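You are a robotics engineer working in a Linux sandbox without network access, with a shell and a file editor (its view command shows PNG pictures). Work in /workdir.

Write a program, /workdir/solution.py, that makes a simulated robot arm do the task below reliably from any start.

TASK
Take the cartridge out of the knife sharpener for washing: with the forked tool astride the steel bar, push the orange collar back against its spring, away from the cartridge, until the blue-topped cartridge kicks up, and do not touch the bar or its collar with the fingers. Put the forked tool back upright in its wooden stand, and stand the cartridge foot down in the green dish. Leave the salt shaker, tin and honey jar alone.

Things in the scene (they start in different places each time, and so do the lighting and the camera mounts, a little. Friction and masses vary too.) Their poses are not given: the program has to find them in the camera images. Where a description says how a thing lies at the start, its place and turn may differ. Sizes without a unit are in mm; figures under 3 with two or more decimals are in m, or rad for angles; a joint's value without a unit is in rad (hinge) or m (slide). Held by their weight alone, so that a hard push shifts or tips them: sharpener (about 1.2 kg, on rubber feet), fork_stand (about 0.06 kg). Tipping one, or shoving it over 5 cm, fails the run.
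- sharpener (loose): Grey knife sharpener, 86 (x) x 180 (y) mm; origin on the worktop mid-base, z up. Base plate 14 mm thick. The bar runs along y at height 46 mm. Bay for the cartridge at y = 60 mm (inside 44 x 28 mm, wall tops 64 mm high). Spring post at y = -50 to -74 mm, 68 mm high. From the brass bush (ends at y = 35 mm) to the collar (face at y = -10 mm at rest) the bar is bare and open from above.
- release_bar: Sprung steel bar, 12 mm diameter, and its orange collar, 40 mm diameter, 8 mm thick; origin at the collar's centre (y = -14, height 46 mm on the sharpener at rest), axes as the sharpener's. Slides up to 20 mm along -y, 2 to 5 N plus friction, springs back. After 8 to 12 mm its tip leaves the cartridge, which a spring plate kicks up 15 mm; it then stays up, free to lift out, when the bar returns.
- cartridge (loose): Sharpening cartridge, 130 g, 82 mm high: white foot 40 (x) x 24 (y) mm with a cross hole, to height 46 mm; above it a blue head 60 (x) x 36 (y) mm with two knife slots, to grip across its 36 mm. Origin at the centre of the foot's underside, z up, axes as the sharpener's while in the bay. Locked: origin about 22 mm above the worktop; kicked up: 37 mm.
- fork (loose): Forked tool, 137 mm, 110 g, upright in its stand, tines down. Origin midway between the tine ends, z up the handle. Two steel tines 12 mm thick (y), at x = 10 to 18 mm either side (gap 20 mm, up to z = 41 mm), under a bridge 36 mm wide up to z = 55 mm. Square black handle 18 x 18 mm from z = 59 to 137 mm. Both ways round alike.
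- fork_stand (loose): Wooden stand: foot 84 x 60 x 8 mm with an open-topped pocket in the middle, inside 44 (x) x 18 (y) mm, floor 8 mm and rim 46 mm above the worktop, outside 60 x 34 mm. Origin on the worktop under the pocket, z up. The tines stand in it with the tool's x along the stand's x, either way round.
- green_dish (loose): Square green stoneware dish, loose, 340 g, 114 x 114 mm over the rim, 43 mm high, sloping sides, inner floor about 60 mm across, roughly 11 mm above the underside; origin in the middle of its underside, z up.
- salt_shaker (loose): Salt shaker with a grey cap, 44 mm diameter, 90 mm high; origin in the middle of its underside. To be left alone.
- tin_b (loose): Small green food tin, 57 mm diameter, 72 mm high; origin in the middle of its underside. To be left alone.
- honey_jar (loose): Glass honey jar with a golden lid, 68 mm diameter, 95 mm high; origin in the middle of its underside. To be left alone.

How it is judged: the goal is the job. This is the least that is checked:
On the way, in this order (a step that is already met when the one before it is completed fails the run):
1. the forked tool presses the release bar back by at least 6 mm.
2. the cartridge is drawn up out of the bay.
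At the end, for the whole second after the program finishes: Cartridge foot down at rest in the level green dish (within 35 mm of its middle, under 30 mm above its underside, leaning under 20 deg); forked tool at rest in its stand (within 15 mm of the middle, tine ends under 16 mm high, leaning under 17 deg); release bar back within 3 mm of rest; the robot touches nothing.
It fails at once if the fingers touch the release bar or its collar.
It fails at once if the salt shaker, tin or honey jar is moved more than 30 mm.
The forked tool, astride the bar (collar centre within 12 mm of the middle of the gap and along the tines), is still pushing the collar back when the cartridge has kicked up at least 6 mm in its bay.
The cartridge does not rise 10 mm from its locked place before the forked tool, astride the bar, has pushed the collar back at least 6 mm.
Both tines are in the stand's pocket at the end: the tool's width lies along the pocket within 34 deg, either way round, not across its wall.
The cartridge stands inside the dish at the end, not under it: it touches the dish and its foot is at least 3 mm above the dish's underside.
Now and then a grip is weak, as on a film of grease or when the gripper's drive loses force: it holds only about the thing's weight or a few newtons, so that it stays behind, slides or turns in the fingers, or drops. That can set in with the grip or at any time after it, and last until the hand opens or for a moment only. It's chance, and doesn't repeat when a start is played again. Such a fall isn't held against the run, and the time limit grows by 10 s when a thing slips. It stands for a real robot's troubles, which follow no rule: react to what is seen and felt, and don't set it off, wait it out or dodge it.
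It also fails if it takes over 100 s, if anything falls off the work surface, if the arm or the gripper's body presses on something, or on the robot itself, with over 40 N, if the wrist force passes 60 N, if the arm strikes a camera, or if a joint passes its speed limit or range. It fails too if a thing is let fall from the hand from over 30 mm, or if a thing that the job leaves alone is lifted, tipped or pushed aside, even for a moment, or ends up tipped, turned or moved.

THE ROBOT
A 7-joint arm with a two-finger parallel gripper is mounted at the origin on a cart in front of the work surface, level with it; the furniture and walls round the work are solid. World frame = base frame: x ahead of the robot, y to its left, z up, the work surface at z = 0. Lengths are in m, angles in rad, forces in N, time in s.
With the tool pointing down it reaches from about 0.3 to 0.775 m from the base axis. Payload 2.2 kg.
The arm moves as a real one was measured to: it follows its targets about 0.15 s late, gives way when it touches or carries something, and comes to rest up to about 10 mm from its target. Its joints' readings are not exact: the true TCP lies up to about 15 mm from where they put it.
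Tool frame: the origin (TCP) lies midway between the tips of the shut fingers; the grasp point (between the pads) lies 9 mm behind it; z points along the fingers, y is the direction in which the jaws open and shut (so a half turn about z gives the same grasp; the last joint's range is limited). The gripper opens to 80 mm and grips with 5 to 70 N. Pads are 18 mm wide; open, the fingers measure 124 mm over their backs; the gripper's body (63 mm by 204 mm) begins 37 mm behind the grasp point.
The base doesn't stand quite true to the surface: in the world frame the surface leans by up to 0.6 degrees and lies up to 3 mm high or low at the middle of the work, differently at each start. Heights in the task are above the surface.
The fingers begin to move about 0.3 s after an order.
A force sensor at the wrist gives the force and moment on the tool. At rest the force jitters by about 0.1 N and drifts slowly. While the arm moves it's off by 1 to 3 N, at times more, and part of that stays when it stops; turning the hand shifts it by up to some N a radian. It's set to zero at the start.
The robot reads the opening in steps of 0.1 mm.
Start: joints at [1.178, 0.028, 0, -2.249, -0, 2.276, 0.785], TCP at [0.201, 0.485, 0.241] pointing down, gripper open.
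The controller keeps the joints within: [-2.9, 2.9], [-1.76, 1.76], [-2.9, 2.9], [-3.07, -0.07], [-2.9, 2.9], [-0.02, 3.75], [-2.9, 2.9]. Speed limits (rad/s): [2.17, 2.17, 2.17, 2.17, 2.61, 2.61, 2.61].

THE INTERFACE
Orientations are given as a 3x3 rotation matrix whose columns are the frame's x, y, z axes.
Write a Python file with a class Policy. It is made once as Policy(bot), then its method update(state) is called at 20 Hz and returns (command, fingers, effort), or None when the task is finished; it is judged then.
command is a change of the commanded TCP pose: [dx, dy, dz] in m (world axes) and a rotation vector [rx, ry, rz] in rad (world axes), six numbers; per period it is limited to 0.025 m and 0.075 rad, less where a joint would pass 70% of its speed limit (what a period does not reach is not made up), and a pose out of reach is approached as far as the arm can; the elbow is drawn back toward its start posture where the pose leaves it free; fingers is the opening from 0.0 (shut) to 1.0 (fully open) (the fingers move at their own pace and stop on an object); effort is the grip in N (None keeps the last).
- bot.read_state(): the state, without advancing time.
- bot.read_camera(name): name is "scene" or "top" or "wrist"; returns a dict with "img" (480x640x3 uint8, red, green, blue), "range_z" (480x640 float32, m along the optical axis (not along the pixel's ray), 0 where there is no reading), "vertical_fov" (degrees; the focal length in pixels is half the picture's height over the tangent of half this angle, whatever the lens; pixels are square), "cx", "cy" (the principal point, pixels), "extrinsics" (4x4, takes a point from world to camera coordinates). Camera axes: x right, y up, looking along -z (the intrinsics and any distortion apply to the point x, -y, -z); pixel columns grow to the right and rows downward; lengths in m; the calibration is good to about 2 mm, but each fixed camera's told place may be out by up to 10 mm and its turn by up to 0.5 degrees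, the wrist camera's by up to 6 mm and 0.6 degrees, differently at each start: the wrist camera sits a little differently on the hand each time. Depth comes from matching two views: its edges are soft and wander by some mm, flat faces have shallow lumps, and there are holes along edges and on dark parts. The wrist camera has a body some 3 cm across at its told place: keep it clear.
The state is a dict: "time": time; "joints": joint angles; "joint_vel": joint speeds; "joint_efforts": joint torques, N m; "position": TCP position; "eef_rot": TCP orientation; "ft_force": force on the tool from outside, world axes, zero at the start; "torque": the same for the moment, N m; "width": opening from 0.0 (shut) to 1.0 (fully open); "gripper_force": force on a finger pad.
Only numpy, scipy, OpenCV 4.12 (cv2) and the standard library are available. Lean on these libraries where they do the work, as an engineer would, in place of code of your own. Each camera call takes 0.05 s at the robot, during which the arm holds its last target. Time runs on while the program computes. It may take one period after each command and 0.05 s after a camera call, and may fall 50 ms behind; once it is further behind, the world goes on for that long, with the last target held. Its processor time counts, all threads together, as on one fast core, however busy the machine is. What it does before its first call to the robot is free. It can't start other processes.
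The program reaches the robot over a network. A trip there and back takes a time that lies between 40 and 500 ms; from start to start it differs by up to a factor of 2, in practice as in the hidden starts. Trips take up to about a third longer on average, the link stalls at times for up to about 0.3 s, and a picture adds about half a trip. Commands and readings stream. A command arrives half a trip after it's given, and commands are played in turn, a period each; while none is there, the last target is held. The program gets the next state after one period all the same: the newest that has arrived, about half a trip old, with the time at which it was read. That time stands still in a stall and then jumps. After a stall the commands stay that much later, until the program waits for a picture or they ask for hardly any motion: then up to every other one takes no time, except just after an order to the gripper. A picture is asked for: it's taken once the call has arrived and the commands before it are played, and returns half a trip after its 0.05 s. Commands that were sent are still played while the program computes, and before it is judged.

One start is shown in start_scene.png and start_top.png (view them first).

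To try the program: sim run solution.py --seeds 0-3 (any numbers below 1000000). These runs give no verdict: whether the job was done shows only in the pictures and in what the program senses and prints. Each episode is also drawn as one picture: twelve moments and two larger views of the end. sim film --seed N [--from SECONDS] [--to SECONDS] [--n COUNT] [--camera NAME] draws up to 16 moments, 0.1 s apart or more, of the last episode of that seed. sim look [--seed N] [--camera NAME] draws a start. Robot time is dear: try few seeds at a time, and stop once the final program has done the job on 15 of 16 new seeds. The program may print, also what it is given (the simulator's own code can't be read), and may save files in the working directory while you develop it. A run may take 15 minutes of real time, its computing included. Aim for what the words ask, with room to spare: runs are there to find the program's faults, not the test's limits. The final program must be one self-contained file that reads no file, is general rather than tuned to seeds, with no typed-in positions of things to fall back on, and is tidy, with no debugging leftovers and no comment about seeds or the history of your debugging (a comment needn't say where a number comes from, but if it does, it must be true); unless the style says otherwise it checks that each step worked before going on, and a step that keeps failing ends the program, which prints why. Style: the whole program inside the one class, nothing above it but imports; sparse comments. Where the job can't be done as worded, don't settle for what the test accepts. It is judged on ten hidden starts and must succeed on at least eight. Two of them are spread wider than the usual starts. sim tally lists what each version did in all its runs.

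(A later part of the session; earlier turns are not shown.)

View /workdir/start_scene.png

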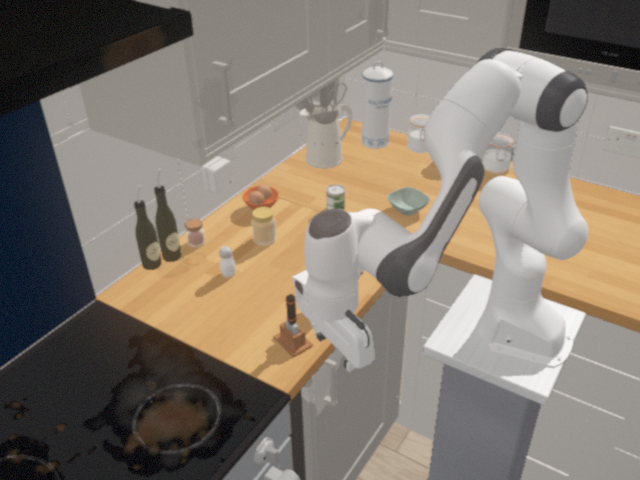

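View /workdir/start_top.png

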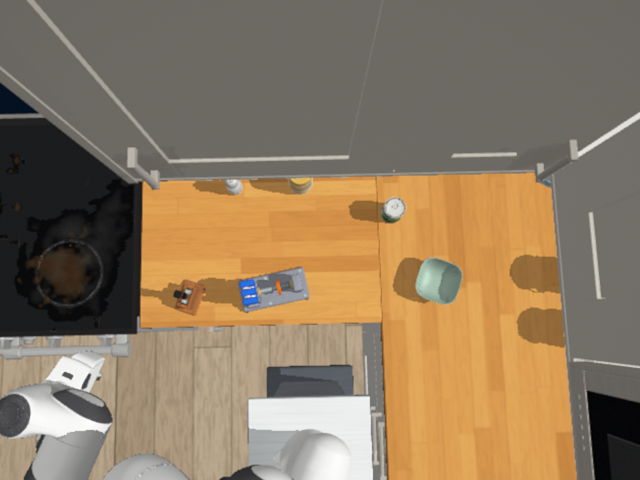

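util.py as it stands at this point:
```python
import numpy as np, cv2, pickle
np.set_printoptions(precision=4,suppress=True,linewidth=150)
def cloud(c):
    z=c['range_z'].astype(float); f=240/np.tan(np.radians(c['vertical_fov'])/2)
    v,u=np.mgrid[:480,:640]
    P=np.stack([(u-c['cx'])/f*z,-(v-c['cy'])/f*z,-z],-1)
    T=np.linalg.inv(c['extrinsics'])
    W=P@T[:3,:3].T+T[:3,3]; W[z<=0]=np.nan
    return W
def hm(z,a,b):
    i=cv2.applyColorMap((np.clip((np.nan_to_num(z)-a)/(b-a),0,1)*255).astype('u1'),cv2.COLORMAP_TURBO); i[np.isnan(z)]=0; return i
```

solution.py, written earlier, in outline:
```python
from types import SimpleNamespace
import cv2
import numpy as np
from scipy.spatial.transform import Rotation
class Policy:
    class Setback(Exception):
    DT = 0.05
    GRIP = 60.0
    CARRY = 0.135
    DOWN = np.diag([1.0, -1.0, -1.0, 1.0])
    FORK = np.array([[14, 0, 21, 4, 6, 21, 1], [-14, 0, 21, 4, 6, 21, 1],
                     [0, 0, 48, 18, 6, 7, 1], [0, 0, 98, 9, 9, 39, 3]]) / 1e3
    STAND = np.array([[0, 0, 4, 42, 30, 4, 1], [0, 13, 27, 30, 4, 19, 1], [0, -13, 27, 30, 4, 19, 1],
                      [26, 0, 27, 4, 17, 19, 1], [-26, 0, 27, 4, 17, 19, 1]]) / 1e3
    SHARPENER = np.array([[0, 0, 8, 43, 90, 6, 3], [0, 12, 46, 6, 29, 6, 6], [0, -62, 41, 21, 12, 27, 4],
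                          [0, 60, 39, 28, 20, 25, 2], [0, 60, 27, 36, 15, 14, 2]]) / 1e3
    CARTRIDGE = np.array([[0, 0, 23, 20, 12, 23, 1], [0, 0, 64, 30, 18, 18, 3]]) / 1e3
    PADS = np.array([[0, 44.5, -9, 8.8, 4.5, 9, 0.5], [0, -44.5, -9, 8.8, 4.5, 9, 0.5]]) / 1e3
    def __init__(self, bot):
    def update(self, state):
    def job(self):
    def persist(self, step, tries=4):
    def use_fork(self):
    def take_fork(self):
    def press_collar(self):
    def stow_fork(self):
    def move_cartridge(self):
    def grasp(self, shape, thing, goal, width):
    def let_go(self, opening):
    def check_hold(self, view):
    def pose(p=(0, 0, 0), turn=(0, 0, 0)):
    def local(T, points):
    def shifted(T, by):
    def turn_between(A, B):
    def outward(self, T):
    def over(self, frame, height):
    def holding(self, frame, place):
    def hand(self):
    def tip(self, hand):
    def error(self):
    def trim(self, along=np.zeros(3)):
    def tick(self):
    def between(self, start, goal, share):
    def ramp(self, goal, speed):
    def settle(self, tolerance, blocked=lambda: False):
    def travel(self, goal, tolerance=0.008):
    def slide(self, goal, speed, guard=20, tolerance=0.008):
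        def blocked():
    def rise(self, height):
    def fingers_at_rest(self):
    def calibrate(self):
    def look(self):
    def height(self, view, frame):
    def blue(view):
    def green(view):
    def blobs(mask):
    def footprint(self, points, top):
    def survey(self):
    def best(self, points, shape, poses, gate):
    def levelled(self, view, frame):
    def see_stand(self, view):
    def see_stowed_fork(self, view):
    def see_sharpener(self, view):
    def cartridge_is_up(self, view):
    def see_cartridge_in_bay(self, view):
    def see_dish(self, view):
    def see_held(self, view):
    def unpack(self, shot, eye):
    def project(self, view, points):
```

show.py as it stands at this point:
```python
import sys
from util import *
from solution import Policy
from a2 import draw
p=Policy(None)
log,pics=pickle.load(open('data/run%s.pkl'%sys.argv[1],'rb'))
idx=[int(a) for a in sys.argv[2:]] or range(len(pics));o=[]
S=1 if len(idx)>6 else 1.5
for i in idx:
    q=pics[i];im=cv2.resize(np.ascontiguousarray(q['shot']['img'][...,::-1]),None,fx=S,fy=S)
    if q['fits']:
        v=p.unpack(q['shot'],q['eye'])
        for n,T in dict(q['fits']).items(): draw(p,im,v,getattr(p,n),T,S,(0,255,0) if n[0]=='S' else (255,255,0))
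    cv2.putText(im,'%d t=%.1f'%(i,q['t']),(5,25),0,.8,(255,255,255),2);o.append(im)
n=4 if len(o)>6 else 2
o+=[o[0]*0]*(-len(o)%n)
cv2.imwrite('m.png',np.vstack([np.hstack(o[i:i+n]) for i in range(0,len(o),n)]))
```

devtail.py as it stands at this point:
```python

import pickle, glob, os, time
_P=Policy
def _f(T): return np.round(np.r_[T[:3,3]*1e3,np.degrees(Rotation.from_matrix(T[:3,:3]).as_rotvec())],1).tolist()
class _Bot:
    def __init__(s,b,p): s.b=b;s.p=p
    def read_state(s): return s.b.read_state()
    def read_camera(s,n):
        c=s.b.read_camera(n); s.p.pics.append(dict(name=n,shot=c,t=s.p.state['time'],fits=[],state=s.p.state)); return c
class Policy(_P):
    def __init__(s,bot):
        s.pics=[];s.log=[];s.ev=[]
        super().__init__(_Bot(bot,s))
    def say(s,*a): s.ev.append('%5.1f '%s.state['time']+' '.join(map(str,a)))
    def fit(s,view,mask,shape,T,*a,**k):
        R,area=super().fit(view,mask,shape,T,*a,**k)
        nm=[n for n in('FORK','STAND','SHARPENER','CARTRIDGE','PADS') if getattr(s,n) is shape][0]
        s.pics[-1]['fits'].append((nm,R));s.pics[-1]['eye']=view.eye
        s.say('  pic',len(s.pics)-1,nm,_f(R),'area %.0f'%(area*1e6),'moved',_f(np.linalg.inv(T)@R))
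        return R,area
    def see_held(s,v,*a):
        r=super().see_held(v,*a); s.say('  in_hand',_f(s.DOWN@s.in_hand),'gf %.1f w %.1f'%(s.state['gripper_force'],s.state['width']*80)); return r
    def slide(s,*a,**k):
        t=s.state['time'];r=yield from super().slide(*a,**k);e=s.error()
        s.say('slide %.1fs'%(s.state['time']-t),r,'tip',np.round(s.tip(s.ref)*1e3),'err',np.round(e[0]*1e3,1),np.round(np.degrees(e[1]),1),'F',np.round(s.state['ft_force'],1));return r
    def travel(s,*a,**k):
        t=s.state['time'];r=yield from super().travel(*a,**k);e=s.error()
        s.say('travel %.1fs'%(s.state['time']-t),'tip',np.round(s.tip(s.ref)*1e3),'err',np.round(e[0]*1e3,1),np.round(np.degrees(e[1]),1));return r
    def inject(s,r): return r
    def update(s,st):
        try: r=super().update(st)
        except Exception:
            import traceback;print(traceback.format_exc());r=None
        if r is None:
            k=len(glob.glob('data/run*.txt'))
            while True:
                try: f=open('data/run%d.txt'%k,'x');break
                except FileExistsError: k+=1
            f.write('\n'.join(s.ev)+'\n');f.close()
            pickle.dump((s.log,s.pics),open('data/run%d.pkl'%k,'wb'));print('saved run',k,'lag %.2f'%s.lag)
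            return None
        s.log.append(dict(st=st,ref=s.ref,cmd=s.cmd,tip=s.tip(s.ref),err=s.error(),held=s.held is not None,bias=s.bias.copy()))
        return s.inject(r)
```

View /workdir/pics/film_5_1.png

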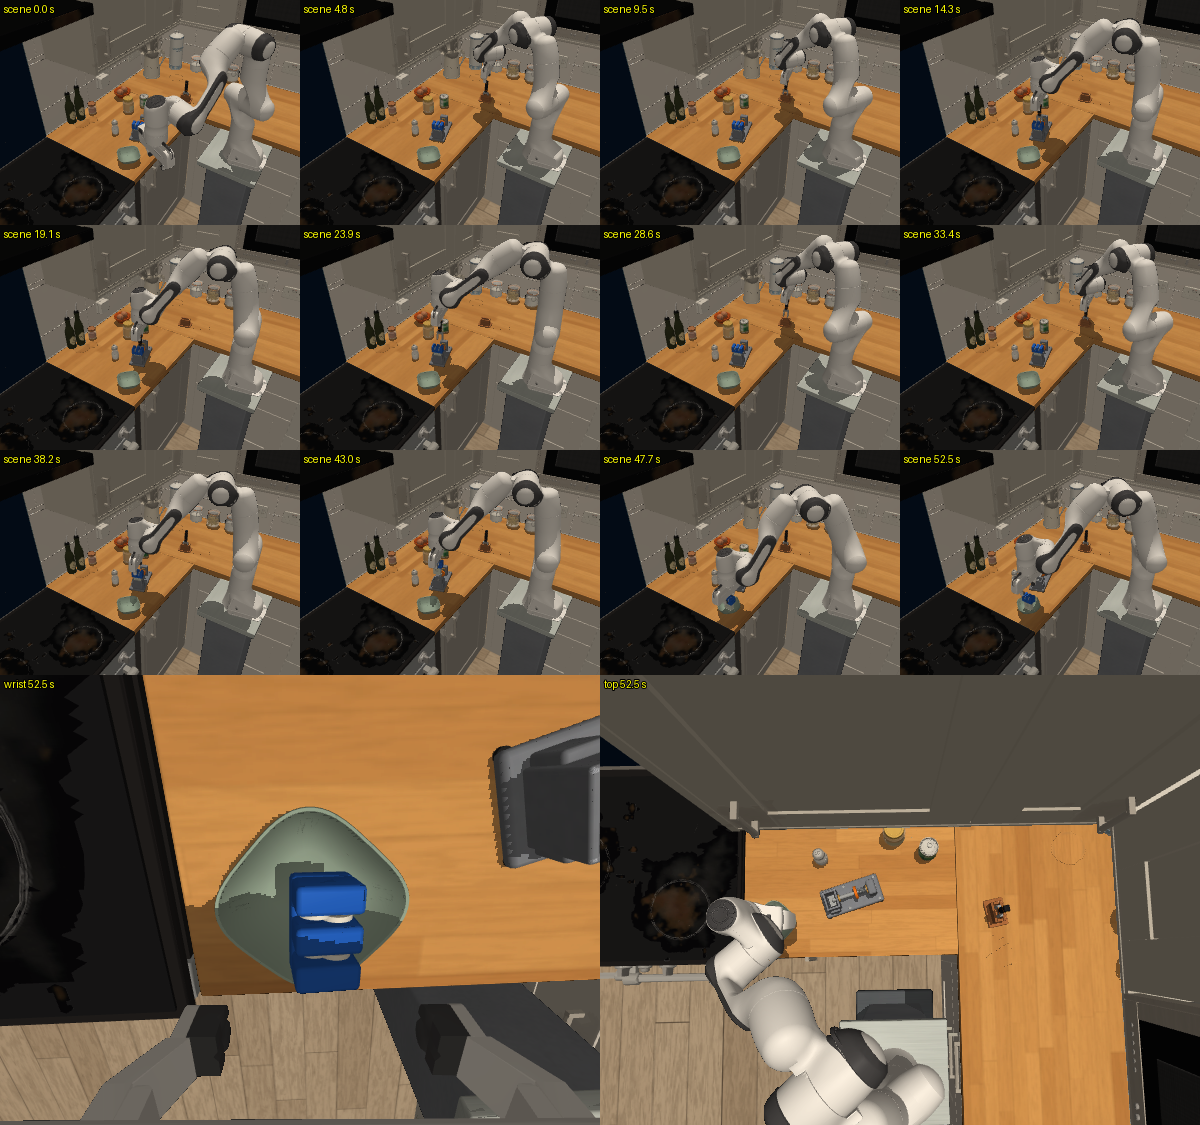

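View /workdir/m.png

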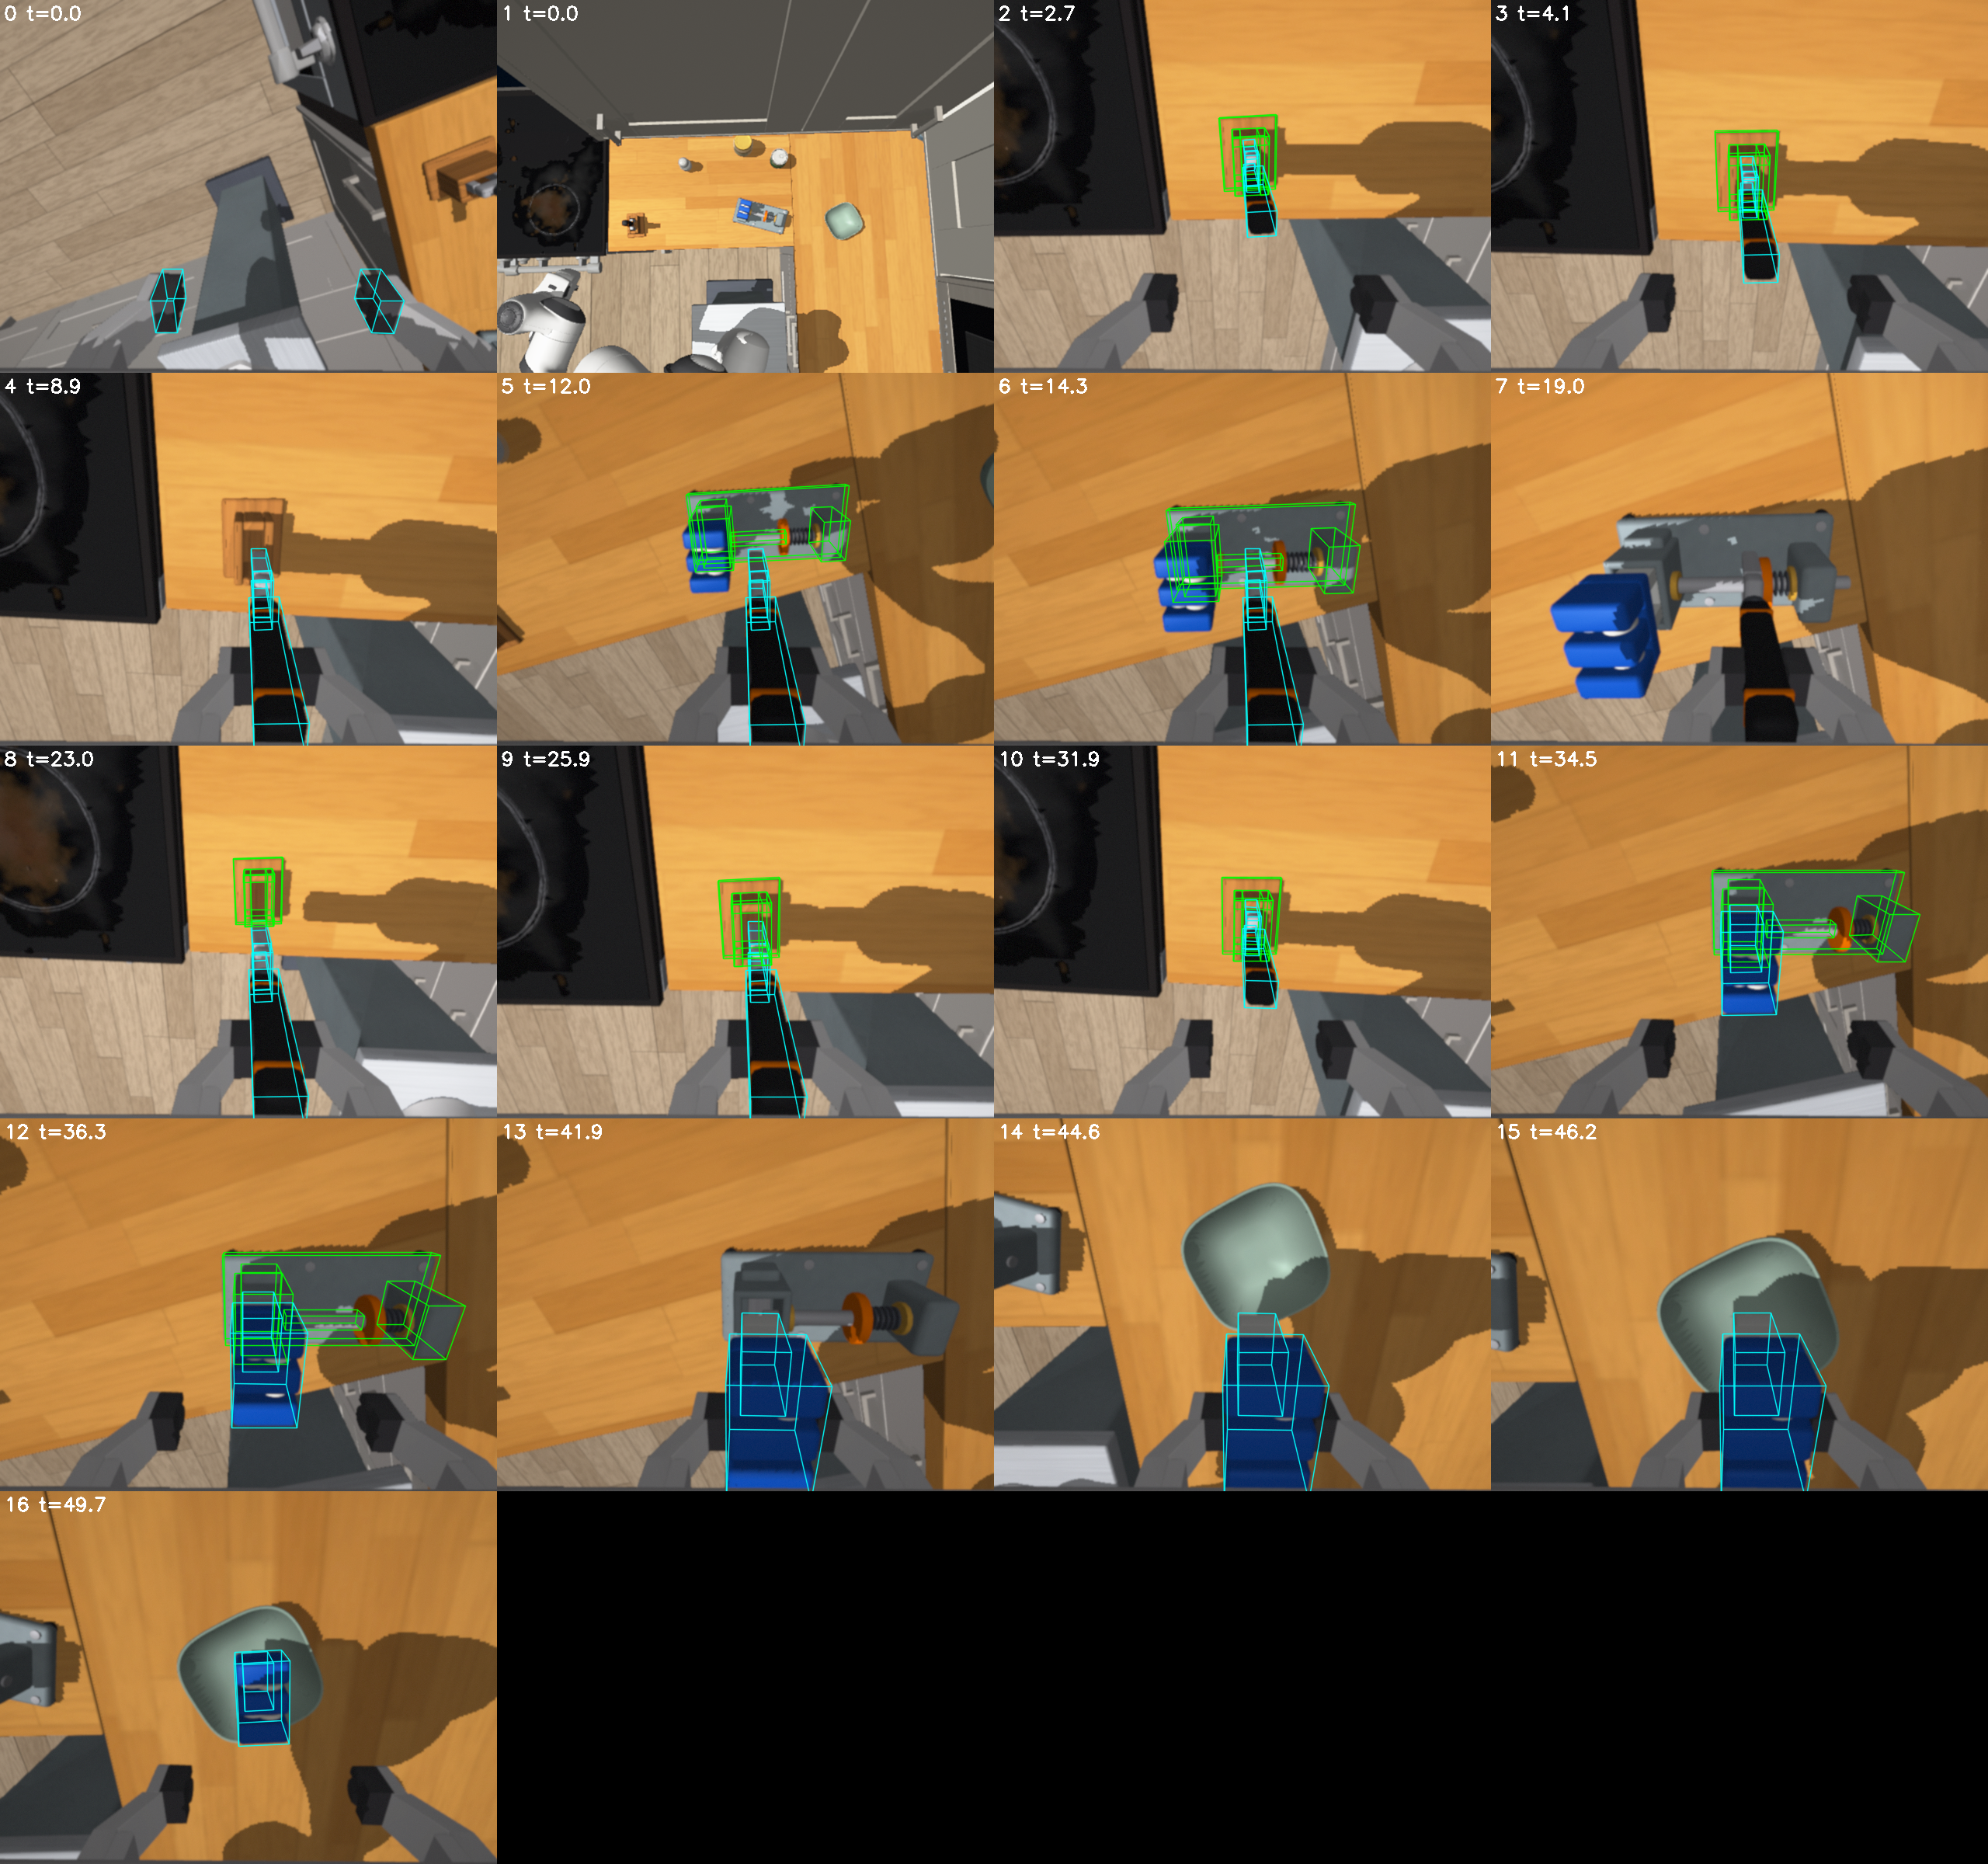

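```bash
cd /workdir; cat > plot.py <<'E'
import sys
from util import *
def plot(k,t0=0,t1=200,Wd=1900):
    log,pics=pickle.load(open('data/run%s.pkl'%k,'rb'))
    log=[l for l in log if t0<=l['st']['time']<=t1]
    t=np.array([l['st']['time'] for l in log]);o=[]
    for name,y,lo,hi,g in(('tip z',np.array([[l['tip'][2]*1e3,l['st']['width']*80,l['st']['gripper_force']] for l in log]),0,200,20),('err mm',np.array([l['err'][0]*1e3 for l in log]),-8,8,2),('rot deg',np.degrees([l['err'][1] for l in log]),-3,3,1),('F',np.array([l['st']['ft_force'] for l in log]),-10,10,2)):
        im=np.full((220,Wd,3),255,'u1');X=lambda t_:((t_-t[0])/(t[-1]-t[0])*(Wd-1));Y=lambda v:(219-(np.clip(v,lo,hi)-lo)/(hi-lo)*219)
        for v in np.arange(lo,hi+1,g): cv2.line(im,(0,int(Y(v))),(Wd,int(Y(v))),(150,)*3 if v==0 else (225,)*3)
        for s in np.arange(np.ceil(t[0]),t[-1],2): cv2.line(im,(int(X(s)),0),(int(X(s)),220),(225,)*3);cv2.putText(im,'%d'%s,(int(X(s)),215),0,.4,(0,0,0))
        for j,c in enumerate(((0,0,255),(0,160,0),(255,0,0))): cv2.polylines(im,[np.c_[X(t),Y(y[:,j])].astype('i4')],False,c,1,cv2.LINE_AA)
        cv2.putText(im,name+' grid %g'%g,(5,15),0,.5,(0,0,0));im[-1]=0;o.append(im)
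    return np.vstack(o)
if __name__=='__main__': cv2.imwrite('m.png',np.vstack([plot(*[a.split(',')[0]]+[float(x) for x in a.split(',')[1:]]) for a in sys.argv[1:]]))
E
python3 plot.py 0 1; python3 - <<'E'
from util import *
from solution import Policy
p=Policy(None);o=[]
for k in (0,1):
    log,pics=pickle.load(open('data/run%d.pkl'%k,'rb'))
    q=pics[14];v=p.unpack(q['shot'],q['eye']);p.dish=p.pose(q['state']['position']*[1,1,0]+[.04,0,0]);p.see_dish(v)
    L=p.local(p.dish,v.cloud);m=v.solid&(np.abs(L[...,:2]).max(-1)<.07)&(L[...,2]<.05)
    P=L[m];r=np.linalg.norm(P[:,:2],axis=1)
    print([round(np.median(P[(r>a)&(r<a+.004),2])*1e3,1) for a in np.arange(0,.05,.004)])
    w=np.where(m,L[...,2],np.nan);o.append(cv2.resize(hm(w,.005,.02)[50:350,200:500],None,fx=2,fy=2))
cv2.imwrite('m2.png',np.hstack(o))
E
```

View /workdir/m.png

View /workdir/m2.png

```text
[np.float64(6.9), np.float64(6.9), np.float64(7.1), np.float64(7.2), np.float64(7.5), np.float64(7.8), np.float64(8.3), np.float64(9.2), np.float64(11.1), np.float64(13.9), np.float64(17.0), np.float64(21.9), np.float64(26.7)]
[np.float64(7.0), np.float64(6.9), np.float64(7.1), np.float64(7.2), np.float64(7.4), np.float64(7.8), np.float64(8.2), np.float64(8.9), np.float64(11.4), np.float64(14.1), np.float64(17.0), np.float64(21.8), np.float64(27.0)]
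```

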